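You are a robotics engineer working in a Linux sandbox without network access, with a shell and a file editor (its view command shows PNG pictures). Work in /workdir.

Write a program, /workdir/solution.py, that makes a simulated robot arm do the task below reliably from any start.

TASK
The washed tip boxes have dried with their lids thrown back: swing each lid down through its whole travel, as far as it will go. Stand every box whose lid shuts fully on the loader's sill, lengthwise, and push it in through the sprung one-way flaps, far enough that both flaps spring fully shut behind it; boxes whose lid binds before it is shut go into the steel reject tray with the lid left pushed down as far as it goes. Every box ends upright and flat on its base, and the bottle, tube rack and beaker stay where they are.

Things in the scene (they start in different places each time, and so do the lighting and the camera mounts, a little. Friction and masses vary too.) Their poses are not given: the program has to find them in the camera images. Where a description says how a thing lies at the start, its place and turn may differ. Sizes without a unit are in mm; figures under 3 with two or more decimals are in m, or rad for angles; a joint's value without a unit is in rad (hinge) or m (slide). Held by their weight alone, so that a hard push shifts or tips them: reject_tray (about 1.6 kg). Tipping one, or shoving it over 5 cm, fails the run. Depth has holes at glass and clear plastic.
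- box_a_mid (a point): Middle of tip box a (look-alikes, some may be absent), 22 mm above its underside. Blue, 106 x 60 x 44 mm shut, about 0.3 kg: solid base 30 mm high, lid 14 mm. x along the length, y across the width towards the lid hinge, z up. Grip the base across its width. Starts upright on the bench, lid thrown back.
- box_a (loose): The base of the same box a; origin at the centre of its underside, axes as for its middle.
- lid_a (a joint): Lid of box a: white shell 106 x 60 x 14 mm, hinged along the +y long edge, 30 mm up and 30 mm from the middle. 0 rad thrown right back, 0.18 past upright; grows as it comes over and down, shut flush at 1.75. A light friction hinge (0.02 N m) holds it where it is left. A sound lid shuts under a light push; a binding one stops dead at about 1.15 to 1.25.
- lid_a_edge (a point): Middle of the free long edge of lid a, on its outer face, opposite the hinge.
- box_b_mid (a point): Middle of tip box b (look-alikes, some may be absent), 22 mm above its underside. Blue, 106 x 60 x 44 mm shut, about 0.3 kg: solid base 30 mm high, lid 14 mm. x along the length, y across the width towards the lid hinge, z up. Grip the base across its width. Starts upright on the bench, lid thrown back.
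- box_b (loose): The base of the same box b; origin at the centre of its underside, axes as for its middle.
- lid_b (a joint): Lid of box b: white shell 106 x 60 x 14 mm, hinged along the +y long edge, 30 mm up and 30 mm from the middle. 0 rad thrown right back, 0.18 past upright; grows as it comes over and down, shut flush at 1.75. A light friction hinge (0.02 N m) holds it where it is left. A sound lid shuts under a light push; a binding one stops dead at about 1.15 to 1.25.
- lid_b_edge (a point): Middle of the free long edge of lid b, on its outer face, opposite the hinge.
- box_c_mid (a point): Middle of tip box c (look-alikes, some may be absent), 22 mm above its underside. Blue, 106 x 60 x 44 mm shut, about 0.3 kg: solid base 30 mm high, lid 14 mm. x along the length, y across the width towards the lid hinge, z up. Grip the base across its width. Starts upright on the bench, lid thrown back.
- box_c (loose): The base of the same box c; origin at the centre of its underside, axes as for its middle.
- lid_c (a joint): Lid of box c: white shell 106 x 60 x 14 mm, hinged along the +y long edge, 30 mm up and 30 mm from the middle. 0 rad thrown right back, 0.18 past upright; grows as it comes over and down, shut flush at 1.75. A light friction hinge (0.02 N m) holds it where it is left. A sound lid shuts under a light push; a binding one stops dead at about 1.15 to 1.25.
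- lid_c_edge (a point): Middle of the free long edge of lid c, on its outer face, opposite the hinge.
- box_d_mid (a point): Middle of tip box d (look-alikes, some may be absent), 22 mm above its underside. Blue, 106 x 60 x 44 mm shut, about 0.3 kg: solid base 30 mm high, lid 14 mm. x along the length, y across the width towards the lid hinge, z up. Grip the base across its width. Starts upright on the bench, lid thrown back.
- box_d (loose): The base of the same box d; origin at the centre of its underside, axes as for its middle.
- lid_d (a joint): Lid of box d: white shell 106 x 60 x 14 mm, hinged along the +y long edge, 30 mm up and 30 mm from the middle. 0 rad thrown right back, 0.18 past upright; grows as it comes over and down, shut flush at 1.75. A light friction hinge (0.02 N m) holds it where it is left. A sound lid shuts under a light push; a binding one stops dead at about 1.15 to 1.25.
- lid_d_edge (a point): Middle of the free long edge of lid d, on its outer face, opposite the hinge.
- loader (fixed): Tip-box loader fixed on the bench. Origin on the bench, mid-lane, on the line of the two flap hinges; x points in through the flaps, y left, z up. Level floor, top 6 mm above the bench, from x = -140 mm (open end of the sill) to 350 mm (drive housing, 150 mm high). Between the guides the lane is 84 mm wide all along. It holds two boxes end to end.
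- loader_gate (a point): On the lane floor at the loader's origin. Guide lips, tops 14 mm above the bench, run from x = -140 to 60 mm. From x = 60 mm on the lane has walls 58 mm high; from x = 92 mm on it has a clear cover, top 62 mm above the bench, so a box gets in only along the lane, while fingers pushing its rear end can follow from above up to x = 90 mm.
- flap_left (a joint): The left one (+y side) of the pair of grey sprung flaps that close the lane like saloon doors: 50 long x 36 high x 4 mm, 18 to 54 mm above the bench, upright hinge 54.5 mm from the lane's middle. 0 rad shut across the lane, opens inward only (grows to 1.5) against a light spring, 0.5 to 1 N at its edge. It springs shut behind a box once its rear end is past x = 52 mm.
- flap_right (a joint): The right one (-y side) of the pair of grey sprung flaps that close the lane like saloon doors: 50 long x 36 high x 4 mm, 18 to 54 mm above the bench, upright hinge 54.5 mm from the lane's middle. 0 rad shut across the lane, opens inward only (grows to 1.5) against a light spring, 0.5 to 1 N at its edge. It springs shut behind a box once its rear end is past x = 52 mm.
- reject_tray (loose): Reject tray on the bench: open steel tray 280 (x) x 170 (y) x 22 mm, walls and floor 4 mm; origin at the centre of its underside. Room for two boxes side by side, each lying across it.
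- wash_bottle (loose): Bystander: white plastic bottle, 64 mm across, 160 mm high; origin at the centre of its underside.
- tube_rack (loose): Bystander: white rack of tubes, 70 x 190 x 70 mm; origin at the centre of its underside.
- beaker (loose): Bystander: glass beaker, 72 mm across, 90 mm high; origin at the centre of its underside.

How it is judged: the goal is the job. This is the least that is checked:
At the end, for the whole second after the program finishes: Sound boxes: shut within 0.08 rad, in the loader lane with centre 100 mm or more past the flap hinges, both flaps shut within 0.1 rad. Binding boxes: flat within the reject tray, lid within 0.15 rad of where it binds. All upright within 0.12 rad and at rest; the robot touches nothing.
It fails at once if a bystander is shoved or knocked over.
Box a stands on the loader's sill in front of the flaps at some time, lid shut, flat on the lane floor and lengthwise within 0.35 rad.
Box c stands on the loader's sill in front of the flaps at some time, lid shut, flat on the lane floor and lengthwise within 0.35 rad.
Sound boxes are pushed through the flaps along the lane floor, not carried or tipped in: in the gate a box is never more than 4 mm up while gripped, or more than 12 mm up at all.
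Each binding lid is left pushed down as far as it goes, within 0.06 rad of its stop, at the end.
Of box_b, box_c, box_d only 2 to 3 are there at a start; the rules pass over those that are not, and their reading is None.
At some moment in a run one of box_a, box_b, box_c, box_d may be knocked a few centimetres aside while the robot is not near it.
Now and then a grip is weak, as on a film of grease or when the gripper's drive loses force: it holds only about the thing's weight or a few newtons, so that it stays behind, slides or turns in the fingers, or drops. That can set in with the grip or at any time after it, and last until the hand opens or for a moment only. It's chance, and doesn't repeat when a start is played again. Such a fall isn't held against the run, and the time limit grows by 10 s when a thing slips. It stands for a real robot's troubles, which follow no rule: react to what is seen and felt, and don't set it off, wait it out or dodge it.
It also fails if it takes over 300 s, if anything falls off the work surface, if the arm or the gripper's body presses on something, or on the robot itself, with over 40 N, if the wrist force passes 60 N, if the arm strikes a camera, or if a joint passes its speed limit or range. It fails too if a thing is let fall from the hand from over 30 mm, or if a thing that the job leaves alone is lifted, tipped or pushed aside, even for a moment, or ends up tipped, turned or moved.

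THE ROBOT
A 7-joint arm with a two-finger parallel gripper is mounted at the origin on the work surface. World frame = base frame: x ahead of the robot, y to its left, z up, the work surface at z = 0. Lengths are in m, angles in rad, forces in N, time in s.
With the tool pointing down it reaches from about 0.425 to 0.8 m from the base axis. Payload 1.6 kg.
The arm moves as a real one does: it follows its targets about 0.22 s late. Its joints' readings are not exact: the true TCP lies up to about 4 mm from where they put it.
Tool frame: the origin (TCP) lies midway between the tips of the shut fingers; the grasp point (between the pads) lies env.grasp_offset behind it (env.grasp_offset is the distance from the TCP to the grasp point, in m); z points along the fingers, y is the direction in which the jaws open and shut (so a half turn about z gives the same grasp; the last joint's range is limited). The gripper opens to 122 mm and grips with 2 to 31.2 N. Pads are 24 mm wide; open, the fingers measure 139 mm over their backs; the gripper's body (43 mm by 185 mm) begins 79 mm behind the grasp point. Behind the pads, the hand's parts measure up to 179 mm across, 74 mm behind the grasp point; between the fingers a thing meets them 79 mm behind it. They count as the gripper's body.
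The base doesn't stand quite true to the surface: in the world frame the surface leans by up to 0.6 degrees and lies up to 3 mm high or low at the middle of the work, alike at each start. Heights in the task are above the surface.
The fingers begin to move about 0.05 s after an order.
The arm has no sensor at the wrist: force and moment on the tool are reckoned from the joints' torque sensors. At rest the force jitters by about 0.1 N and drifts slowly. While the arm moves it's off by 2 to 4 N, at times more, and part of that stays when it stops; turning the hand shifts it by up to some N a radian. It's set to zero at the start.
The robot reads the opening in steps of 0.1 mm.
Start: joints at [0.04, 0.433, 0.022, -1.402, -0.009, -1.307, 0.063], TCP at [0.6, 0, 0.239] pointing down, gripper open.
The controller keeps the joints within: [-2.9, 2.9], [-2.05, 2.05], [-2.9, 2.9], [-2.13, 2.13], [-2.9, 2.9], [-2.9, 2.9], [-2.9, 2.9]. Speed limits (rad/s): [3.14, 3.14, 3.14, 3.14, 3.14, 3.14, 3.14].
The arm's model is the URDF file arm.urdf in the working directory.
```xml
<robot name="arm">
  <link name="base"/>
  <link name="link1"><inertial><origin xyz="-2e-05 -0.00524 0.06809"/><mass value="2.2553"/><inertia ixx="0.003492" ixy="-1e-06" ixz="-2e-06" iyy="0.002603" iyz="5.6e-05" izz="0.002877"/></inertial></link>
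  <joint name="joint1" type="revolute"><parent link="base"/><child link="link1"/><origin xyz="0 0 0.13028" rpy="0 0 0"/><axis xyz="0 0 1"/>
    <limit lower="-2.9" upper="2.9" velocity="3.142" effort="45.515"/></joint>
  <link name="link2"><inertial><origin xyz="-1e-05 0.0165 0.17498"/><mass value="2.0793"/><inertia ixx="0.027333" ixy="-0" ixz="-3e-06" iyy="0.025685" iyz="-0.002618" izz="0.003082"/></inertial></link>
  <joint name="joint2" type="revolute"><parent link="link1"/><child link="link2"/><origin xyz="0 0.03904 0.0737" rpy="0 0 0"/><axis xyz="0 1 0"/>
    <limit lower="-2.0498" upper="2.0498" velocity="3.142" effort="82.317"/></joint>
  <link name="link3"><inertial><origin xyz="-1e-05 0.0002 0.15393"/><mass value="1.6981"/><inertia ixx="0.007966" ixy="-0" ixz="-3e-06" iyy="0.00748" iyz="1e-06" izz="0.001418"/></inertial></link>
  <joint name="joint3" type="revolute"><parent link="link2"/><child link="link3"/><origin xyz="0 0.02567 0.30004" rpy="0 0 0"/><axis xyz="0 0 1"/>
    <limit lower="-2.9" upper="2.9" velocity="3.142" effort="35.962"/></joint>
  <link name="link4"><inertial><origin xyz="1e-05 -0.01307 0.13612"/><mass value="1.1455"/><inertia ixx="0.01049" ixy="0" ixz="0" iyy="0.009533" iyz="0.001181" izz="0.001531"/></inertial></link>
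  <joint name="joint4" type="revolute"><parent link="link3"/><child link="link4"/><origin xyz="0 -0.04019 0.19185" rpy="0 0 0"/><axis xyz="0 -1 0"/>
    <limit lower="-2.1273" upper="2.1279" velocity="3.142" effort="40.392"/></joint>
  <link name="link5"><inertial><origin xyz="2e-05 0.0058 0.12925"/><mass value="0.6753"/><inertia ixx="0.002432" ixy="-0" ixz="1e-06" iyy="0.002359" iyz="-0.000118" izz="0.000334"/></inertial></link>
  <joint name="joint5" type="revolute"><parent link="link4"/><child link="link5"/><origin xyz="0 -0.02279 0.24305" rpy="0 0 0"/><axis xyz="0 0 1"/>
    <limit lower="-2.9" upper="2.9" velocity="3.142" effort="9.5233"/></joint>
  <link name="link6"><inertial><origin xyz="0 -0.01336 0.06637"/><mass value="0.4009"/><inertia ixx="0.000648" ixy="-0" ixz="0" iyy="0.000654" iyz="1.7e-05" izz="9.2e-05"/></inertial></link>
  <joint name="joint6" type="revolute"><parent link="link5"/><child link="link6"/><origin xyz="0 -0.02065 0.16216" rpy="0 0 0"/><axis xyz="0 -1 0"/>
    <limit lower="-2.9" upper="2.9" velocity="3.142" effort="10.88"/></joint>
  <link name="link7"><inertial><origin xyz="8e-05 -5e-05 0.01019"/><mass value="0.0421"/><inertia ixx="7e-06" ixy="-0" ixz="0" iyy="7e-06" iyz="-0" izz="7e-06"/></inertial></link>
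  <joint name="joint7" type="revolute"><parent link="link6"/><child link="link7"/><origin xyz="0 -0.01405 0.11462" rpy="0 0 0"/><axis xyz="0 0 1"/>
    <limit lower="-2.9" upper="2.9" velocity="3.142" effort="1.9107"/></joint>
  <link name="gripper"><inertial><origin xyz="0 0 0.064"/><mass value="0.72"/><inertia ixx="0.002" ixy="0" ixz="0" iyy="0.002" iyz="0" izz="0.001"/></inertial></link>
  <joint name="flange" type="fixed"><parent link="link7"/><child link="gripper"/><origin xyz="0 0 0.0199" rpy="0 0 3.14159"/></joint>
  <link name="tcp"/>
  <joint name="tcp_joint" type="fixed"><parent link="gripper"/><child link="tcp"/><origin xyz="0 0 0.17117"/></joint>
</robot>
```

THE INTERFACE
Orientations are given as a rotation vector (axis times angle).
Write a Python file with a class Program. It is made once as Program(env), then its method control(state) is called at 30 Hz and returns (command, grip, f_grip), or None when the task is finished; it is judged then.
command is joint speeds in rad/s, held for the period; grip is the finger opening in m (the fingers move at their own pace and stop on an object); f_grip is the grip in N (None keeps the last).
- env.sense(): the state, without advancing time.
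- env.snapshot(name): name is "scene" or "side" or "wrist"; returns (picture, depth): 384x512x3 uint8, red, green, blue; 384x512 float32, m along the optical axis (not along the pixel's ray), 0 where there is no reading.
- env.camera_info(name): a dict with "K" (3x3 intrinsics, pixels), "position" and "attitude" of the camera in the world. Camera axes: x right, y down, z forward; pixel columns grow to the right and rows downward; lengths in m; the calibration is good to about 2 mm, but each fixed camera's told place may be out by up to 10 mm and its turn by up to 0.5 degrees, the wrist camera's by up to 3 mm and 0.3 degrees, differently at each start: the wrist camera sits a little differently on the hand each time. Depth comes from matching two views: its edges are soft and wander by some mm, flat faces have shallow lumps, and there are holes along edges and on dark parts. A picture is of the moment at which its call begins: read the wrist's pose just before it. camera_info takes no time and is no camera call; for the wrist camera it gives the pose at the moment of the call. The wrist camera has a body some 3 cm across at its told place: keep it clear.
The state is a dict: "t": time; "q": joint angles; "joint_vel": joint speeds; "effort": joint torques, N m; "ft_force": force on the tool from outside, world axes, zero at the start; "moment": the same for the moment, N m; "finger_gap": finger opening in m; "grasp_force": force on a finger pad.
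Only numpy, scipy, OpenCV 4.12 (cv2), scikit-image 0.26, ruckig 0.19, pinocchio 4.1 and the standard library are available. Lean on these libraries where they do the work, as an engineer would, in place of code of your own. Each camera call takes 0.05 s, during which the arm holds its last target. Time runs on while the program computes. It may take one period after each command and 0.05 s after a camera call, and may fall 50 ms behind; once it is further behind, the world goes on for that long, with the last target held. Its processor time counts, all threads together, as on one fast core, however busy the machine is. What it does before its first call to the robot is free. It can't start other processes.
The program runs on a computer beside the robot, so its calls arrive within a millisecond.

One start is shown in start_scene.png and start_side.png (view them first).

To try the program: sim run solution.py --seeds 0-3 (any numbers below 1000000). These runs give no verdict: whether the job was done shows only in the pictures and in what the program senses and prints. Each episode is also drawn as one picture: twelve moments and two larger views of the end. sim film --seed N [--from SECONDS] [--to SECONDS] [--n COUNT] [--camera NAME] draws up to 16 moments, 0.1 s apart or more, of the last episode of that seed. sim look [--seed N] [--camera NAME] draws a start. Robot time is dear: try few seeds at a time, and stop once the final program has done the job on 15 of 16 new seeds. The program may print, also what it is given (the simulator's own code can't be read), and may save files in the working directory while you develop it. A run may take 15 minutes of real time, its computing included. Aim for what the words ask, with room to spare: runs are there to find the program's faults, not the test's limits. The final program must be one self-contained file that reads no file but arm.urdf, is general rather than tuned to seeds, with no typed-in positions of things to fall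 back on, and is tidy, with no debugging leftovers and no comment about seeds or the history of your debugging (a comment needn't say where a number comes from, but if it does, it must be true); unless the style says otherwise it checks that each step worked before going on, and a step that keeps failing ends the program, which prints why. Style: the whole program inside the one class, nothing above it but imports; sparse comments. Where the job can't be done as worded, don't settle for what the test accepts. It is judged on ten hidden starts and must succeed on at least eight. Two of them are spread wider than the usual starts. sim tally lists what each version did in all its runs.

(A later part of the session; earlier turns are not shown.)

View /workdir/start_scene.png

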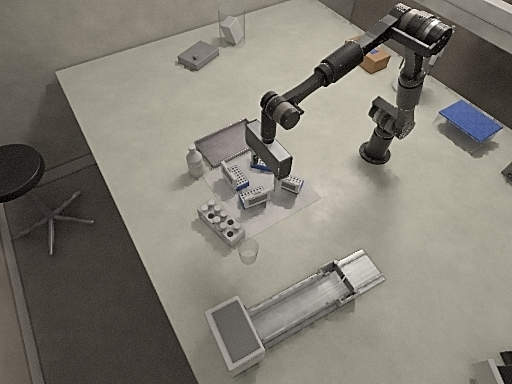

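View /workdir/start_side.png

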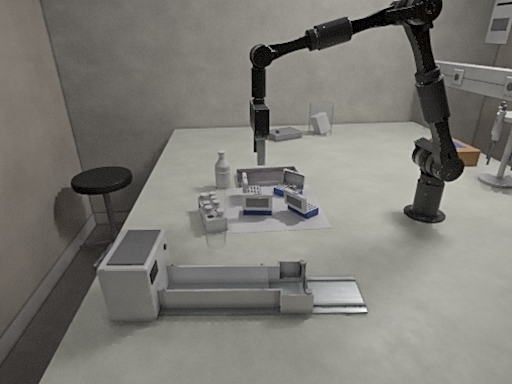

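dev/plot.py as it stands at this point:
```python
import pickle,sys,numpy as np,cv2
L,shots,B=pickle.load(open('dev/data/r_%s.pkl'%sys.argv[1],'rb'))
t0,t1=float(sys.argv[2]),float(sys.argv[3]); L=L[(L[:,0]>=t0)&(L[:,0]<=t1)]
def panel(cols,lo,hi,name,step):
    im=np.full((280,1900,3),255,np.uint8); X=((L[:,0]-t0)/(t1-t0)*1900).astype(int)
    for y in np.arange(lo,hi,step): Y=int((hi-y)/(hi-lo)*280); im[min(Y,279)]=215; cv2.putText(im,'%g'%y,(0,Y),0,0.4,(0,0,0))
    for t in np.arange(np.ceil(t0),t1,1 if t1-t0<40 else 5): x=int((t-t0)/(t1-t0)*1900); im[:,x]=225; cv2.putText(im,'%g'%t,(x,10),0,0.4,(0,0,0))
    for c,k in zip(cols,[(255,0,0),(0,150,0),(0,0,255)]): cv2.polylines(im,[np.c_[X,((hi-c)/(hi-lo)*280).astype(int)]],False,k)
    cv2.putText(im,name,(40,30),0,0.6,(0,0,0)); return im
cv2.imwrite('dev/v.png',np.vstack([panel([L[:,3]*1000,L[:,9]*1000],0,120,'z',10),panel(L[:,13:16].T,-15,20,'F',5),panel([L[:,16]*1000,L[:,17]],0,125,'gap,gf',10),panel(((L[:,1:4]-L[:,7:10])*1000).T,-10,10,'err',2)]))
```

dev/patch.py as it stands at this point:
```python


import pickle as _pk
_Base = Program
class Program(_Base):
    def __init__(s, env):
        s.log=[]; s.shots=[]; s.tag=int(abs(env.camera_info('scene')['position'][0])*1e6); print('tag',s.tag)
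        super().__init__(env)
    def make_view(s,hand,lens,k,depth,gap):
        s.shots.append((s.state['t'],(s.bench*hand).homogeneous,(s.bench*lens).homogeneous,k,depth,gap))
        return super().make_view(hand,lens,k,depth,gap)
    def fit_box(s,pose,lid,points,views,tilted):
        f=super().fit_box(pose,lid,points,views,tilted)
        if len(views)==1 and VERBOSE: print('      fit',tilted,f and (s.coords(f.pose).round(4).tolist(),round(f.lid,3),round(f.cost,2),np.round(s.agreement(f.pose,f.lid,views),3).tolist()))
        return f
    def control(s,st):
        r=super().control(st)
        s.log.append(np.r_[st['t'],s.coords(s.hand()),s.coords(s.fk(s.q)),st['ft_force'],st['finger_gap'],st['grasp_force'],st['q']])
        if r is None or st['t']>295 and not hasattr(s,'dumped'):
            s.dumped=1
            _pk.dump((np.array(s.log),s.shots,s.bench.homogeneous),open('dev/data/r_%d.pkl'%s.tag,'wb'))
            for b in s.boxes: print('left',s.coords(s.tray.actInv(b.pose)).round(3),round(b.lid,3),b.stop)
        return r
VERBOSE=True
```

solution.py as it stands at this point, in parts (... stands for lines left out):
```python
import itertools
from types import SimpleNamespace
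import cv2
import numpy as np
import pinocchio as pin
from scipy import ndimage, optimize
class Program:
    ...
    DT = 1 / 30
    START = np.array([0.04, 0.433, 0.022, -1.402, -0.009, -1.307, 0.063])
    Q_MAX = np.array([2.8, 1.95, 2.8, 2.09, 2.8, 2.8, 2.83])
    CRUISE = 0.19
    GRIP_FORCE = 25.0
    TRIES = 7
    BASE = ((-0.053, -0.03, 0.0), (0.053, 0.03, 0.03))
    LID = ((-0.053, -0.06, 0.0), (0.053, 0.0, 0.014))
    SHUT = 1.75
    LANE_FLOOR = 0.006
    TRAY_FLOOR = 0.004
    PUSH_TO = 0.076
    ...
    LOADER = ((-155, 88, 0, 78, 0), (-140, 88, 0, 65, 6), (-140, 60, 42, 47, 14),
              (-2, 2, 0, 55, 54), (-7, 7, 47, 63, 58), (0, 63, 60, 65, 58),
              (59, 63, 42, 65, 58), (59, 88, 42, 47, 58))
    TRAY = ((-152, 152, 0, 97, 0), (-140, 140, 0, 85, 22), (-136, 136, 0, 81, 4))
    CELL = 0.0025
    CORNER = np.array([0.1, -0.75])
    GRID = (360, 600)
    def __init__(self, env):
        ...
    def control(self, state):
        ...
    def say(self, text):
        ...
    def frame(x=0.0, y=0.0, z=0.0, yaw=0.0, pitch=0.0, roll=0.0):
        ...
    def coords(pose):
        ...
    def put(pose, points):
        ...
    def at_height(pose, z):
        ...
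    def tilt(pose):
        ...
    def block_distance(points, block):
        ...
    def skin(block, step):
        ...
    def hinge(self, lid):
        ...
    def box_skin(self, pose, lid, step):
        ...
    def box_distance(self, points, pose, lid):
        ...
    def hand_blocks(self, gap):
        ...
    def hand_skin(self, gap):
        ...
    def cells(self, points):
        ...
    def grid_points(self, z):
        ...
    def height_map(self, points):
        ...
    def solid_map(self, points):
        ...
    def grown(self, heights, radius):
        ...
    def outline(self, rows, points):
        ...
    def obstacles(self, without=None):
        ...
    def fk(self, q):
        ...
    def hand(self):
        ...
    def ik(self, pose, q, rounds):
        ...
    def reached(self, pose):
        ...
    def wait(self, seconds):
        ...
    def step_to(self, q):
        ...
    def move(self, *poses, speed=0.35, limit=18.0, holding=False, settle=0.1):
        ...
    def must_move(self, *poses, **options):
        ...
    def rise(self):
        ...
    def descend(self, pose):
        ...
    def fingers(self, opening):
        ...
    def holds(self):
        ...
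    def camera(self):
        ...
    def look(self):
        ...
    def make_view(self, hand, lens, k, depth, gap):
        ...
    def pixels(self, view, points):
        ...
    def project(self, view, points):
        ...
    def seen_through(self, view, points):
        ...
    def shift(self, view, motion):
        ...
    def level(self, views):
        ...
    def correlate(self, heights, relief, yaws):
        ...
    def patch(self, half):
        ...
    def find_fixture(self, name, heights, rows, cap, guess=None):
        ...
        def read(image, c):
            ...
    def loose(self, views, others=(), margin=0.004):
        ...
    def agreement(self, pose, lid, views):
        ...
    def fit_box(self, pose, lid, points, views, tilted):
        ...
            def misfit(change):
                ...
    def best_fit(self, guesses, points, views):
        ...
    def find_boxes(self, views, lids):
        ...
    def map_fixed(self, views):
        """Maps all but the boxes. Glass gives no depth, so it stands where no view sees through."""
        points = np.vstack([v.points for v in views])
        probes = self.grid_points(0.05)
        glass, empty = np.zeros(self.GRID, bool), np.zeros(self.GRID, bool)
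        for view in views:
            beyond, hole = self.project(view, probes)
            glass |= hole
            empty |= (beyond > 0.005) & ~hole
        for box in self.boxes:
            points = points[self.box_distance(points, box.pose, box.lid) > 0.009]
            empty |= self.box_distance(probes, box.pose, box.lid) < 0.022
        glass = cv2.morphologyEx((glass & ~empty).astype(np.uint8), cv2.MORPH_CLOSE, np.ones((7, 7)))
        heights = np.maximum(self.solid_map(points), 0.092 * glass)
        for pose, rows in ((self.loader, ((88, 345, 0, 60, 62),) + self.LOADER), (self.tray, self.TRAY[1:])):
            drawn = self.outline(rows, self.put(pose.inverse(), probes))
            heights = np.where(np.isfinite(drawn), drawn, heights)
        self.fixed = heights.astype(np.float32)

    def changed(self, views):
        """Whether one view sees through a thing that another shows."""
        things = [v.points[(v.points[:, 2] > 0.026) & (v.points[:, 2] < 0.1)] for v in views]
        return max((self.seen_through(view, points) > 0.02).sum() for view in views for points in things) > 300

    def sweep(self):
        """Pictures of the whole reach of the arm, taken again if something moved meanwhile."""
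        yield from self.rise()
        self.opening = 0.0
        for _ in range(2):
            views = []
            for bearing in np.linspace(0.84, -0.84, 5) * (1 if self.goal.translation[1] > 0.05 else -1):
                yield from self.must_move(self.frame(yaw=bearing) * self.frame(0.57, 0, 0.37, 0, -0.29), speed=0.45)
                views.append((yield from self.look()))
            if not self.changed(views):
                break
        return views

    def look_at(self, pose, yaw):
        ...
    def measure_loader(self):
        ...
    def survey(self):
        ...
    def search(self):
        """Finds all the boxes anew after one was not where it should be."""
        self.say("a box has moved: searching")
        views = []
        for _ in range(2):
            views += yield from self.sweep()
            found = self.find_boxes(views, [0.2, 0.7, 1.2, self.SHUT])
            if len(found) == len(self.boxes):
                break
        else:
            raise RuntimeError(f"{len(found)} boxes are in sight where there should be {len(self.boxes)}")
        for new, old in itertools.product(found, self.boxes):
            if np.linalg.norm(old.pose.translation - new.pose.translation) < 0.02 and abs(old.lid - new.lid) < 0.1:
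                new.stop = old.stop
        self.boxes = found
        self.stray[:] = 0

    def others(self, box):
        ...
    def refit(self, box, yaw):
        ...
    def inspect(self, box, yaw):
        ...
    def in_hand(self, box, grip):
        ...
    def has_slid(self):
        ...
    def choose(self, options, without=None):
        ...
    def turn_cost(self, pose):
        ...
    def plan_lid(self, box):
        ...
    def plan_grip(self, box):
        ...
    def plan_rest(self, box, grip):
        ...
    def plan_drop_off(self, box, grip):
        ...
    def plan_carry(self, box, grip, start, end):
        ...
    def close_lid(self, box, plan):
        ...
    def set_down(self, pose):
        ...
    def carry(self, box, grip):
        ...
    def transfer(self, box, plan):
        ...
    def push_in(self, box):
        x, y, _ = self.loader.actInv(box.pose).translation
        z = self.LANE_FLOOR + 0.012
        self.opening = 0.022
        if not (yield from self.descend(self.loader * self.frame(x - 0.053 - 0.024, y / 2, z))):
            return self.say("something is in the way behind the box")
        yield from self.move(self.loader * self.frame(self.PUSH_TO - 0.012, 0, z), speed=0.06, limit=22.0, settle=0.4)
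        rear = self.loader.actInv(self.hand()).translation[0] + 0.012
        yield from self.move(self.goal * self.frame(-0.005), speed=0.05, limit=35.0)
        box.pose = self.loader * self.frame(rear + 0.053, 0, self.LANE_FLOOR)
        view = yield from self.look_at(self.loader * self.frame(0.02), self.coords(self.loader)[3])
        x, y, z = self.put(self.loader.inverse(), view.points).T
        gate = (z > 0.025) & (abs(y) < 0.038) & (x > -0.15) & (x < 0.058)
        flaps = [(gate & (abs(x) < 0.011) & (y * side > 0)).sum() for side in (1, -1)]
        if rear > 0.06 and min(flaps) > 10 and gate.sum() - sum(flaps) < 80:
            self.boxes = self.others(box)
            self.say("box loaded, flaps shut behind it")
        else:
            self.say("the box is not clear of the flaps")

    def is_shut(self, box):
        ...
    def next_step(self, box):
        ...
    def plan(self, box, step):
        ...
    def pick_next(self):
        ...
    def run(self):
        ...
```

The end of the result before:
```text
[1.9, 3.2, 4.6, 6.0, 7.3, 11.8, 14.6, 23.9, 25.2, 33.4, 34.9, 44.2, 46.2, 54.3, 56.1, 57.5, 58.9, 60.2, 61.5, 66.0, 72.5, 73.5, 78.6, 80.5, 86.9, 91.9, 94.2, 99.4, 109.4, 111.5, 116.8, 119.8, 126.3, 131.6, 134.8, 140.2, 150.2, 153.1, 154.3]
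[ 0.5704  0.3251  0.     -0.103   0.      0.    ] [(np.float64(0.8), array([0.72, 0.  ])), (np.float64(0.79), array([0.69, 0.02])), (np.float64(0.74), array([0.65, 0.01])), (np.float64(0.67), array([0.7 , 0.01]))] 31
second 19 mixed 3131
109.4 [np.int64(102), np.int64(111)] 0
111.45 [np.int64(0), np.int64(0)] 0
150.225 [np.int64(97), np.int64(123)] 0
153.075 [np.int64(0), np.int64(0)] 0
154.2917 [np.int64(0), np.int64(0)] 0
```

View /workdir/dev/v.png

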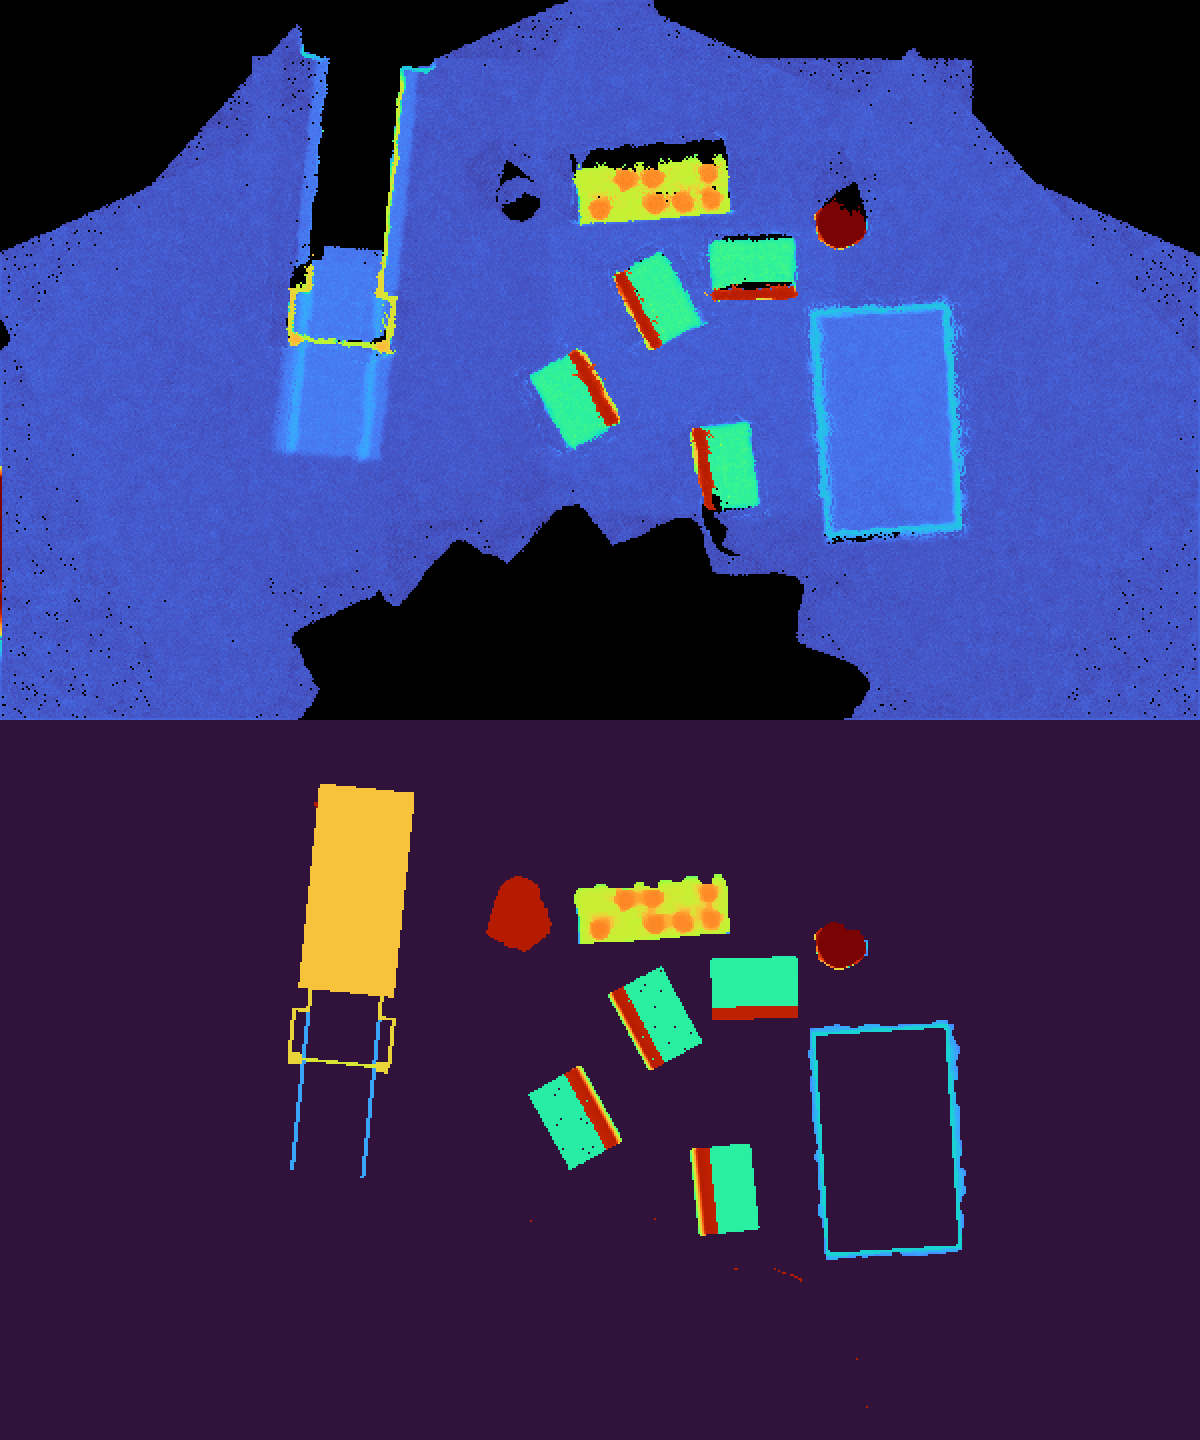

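```bash
cd /workdir; python - <<'E'
s=open('solution.py').read()
def rep(a,b):
    global s
    assert s.count(a)==1,a
    s=s.replace(a,b)
rep('''        heights = np.maximum(self.solid_map(points), 0.092 * glass)''','''        heights = np.maximum(self.solid_map(points), 0.092 * cv2.morphologyEx(glass, cv2.MORPH_OPEN, np.ones((3, 3))))''')
rep("def sweep(self):","def sweep(self, radius=0.55):")
rep("self.frame(0.57, 0, 0.37, 0, -0.29)","self.frame(radius, 0, 0.41, 0, -0.29)")
rep('''        for _ in range(2):
            views += yield from self.sweep()''','''        for radius in (0.55, 0.47):
            views += yield from self.sweep(radius)''')
rep("min(flaps) > 10","min(flaps) > 20")
open('solution.py','w').write(s)
s=open('dev/patch.py').read()
s=s.replace("VERBOSE=True","VERBOSE=False")
s=s.replace("    def control(s,st):","""    def say(s,t):
        super().say(t)
        if t.startswith('found'): print('   mount',s.mount_error.round(4),s.coords(s.loader).round(3),s.coords(s.tray).round(3),[(s.coords(b.pose)[[0,1,3]].round(3).tolist(),round(float(b.lid),2),round(float(b.cost),2)) for b in s.boxes])
    def changed(s,views):
        r=super().changed(views)
        if r: print('   changed during sweep')
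        return r
    def has_slid(s):
        r=super().has_slid()
        if r: print('   slid at',s.state['t'])
        return r
    def transfer(s,b,p):
        print('   grip',round(p.cost,2),round(p.opening,3),s.coords(b.pose.actInv(p.pose)).round(3)); yield from super().transfer(b,p)
    def close_lid(s,b,p):
        print('   lid',round(p.cost,2),s.coords(b.pose.actInv(p.pose)).round(3)); yield from super().close_lid(b,p)
    def push_in(s,b):
        print('   sill',s.coords(s.loader.actInv(b.pose)).round(3)); yield from super().push_in(b)
    def in_hand(s,b,g):
        r=yield from super().in_hand(b,g)
        print('   inhand',s.marks is not None and len(s.marks[0]),s.coords(r).round(3),round(s.state['finger_gap'],4)); return r
    def control(s,st):""")
open('dev/patch.py','w').write(s)
E
cat solution.py dev/patch.py > dev/d.py; time sim run dev/d.py --seeds 1-3
```

```text
seed 1: ran (156.52 s, 7.82 s of it while the program computed)
  peaks (forces smoothed over 0.04 s; joint_speed as a share of its limit): {'wrist_N': 10.95, 'joint_speed': 0.55}
  printed:
    tag 960612
     12.5 s  found the loader, the tray and 4 boxes
       mount [-0.0026  0.0016  0.    ] [ 0.495  0.276  0.     0.277 -0.     0.   ] [ 0.524 -0.487  0.    -0.031  0.     0.   ] [([0.613, -0.148, 0.527], 0.37, 0.57), ([0.623, -0.301, -0.582], 0.12, 0.83), ([0.424, -0.127, 2.43], 0.12, 0.8), ([0.324, -0.312, -1.816], 0.23, 0.49)]
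       lid 0.09 [ 0.     0.069  0.076  3.142 -0.     0.   ]
     26.4 s  lid at 1.25 rad: binds
       lid 0.11 [ 0.     0.063  0.078  0.    -0.     0.   ]
     35.8 s  lid at 1.16 rad: binds
       lid 0.02 [ 0.     0.07   0.076  0.    -0.     0.   ]
     47.1 s  lid at 1.75 rad: shut
     48.8 s  a box has moved: searching
       lid 0.06 [-0.     0.053  0.079  0.    -0.     0.   ]
     69.2 s  lid at 1.75 rad: shut
       grip 0.21 0.1 [ 0.     0.004  0.009  3.142 -0.     0.   ]
       inhand 96 [ 1.000e-03  2.000e-03 -8.000e-03  3.143e+00 -9.000e-03  1.000e-02] 0.0664
       inhand 90 [ 1.000e-03  3.000e-03 -8.000e-03  3.143e+00 -1.000e-02 -3.000e-03] 0.0664
     82.7 s  box stood in the tray
       grip 0.07 0.092 [-0.     0.     0.009  0.    -0.     0.   ]
       inhand 99 [ 0.001  0.    -0.008  0.016  0.004  0.001] 0.0599
       inhand 97 [ 0.001 -0.001 -0.008  0.013  0.003  0.004] 0.0599
     97.5 s  box stood on the sill
       sill [-0.071  0.     0.008  0.013 -0.     0.   ]
    109.7 s  box loaded, flaps shut behind it
       grip 0.09 0.099 [ 0.000e+00  3.000e-03  9.000e-03  3.142e+00 -0.000e+00  0.000e+00]
       inhand 92 [-2.000e-03  1.000e-03 -9.000e-03  3.146e+00  1.000e-02  5.000e-03] 0.0653
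       inhand 86 [-2.000e-03  2.000e-03 -9.000e-03  3.143e+00  7.000e-03  2.000e-03] 0.0653
    123.3 s  box stood in the tray
       grip 0.01 0.092 [ 0.     0.     0.009  3.142 -0.     0.   ]
       inhand 98 [ 0.    -0.    -0.009 -3.146  0.     0.014] 0.0599
       inhand 91 [ 0.000e+00 -0.000e+00 -8.000e-03 -3.132e+00 -3.000e-03  6.000e-03] 0.0599
    138.8 s  box stood on the sill
       sill [-7.100e-02 -1.000e-03  8.000e-03 -3.151e+00 -0.000e+00  0.000e+00]
    150.9 s  box loaded, flaps shut behind it
    155.2 s  finished
    left [-6.500e-02 -1.000e-03  5.000e-03 -4.707e+00 -0.000e+00  0.000e+00] 1.25 1.253669860618779
    left [ 6.400e-02 -1.000e-03  5.000e-03 -1.571e+00  0.000e+00  0.000e+00] 1.145 1.1564404239959851
seed 2: ran (144.78 s, 7.03 s of it while the program computed)
  peaks (forces smoothed over 0.04 s; joint_speed as a share of its limit): {'wrist_N': 12.96, 'joint_speed': 0.56}
  printed:
    tag 973956
     12.4 s  found the loader, the tray and 3 boxes
       mount [-0.003  -0.0012  0.    ] [ 0.451  0.312  0.    -0.074  0.     0.   ] [ 0.523 -0.461  0.    -0.146  0.     0.   ] [([0.374, -0.204, -2.436], 0.12, 0.68), ([0.56, -0.115, 0.404], 0.03, 1.05), ([0.622, -0.263, -2.169], 0.24, 1.11)]
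       lid 0.05 [ 0.     0.077  0.073  0.    -0.     0.   ]
     28.3 s  lid at 1.75 rad: shut
       lid 0.13 [ 0.     0.069  0.076  3.142 -0.     0.   ]
     38.0 s  lid at 1.15 rad: binds
       lid 1.39 [-0.036  0.059  0.078  3.142 -0.     0.   ]
     49.3 s  lid at 1.75 rad: shut
       grip 0.32 0.1 [ 0.     0.004  0.009  3.142 -0.     0.   ]
       inhand 93 [ 3.000e-03  0.000e+00 -9.000e-03  3.155e+00  1.400e-02  6.700e-02] 0.0651
       inhand 91 [ 3.000e-03  1.000e-03 -9.000e-03  3.149e+00  8.000e-03  7.600e-02] 0.0651
     63.0 s  box stood in the tray
       grip 0.06 0.092 [-0.     0.     0.009  0.    -0.     0.   ]
       inhand 97 [ 0.001  0.001 -0.009 -0.006  0.002  0.001] 0.0599
       inhand 92 [ 0.001 -0.    -0.009 -0.011  0.003  0.001] 0.0599
     79.2 s  box stood on the sill
       sill [-0.071  0.001  0.008  0.004 -0.     0.   ]
     91.4 s  box loaded, flaps shut behind it
     94.0 s  a box has moved: searching
       lid 0.21 [ 0.     0.006  0.085  3.142 -0.     0.   ]
    112.2 s  lid at 1.15 rad: binds
       grip 2.14 0.092 [-0.     0.     0.014  3.142  0.4   -0.   ]
       inhand 103 [ 6.000e-03 -2.000e-03 -1.300e-02 -3.132e+00  3.960e-01  5.900e-02] 0.0599
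       inhand 100 [ 6.000e-03 -3.000e-03 -1.300e-02 -3.133e+00  3.950e-01  4.300e-02] 0.0599
    128.2 s  box stood on the sill
       sill [-7.100e-02  2.000e-03  8.000e-03  3.148e+00  0.000e+00  0.000e+00]
    140.4 s  box loaded, flaps shut behind it
    143.4 s  finished
    left [ 0.039  0.02   0.004 -1.575  0.     0.   ] 1.147 1.1542485043750184
seed 3: ran (132.3 s, 6.88 s of it while the program computed)
  peaks (forces smoothed over 0.04 s; joint_speed as a share of its limit): {'wrist_N': 11.69, 'joint_speed': 0.55}
  printed:
    tag 974471
     12.6 s  found the loader, the tray and 3 boxes
       mount [-0.0011 -0.0005  0.    ] [ 0.578  0.354  0.     0.13  -0.     0.   ] [ 0.488 -0.482  0.    -0.107  0.     0.   ] [([0.473, -0.238, 0.694], 0.33, 0.62), ([0.645, -0.048, -0.921], 0.11, 0.81), ([0.5, 0.003, 2.954], 0.01, 0.94)]
       lid 0.01 [ 0.     0.073  0.075  3.142 -0.     0.   ]
     26.6 s  lid at 1.25 rad: binds
       lid 0.09 [ 0.     0.064  0.077  0.    -0.     0.   ]
     36.2 s  lid at 1.16 rad: binds
       lid 0.11 [ 0.     0.056  0.079  0.    -0.     0.   ]
     47.7 s  lid at 1.74 rad: shut
     49.5 s  a box has moved: searching
       lid 0.09 [ 0.     0.007  0.085  0.    -0.     0.   ]
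     67.1 s  lid at 1.16 rad: binds
       grip 0.02 0.099 [-0.000e+00  3.000e-03  9.000e-03  3.142e+00 -0.000e+00  0.000e+00]
       inhand 93 [ 0.00e+00  1.00e-03 -1.00e-02  3.15e+00 -1.00e-03  6.00e-03] 0.0651
       inhand 96 [ 0.000e+00  2.000e-03 -9.000e-03  3.144e+00 -3.000e-03 -1.000e-03] 0.0651
     81.9 s  box stood in the tray
       grip 0.09 0.1 [-0.     0.004  0.009  0.    -0.     0.   ]
       inhand 116 [ 0.001 -0.003 -0.01  -0.     0.004  0.002] 0.0664
       inhand 114 [ 0.001 -0.003 -0.01  -0.001  0.002  0.003] 0.0664
     98.2 s  box stood in the tray
       grip 0.2 0.092 [-0.     0.     0.009  0.    -0.     0.   ]
       inhand 99 [ 0.     0.    -0.01  -0.006 -0.     0.002] 0.0599
       inhand 85 [ 0.     0.001 -0.01  -0.014 -0.001  0.001] 0.0599
    114.3 s  box stood on the sill
       sill [-0.071 -0.     0.006 -0.008  0.     0.   ]
    126.5 s  box loaded, flaps shut behind it
    130.9 s  finished
    left [-6.50e-02 -3.00e-03  4.00e-03 -4.71e+00 -0.00e+00  0.00e+00] 1.256 1.2519735266041792
    left [ 6.500e-02 -1.000e-03  4.000e-03 -1.567e+00  0.000e+00  0.000e+00] 1.143 1.1556926251312376
seed 1 drawn, picture: /workdir/pics/film_9_1.png
seed 2 drawn, picture: /workdir/pics/film_9_2.png
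seed 3 drawn, picture: /workdir/pics/film_9_3.png
3 run

real	4m37.372s
user	0m0.051s
sys	0m0.006s
```

View /workdir/pics/film_9_2.png

```bash
cd /workdir; sim film --seed 2 --from 113 --to 119 --n 12 --camera side; python dev/plot.py 973956 112 142
```

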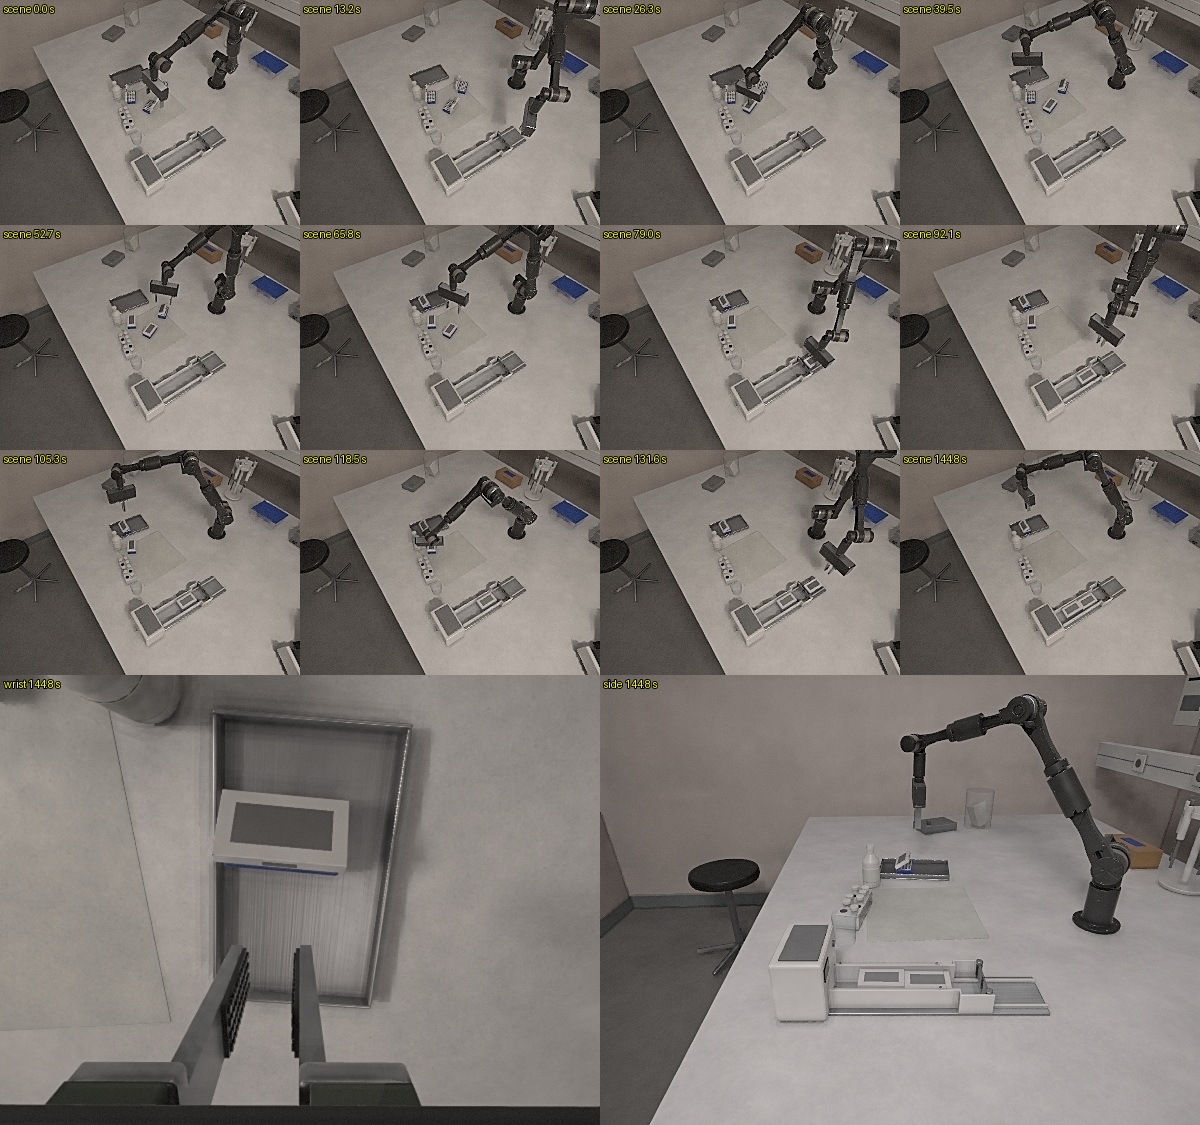

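```text
picture: /workdir/pics/part_0_2.png
```

View /workdir/pics/part_0_2.png

View /workdir/dev/v.png

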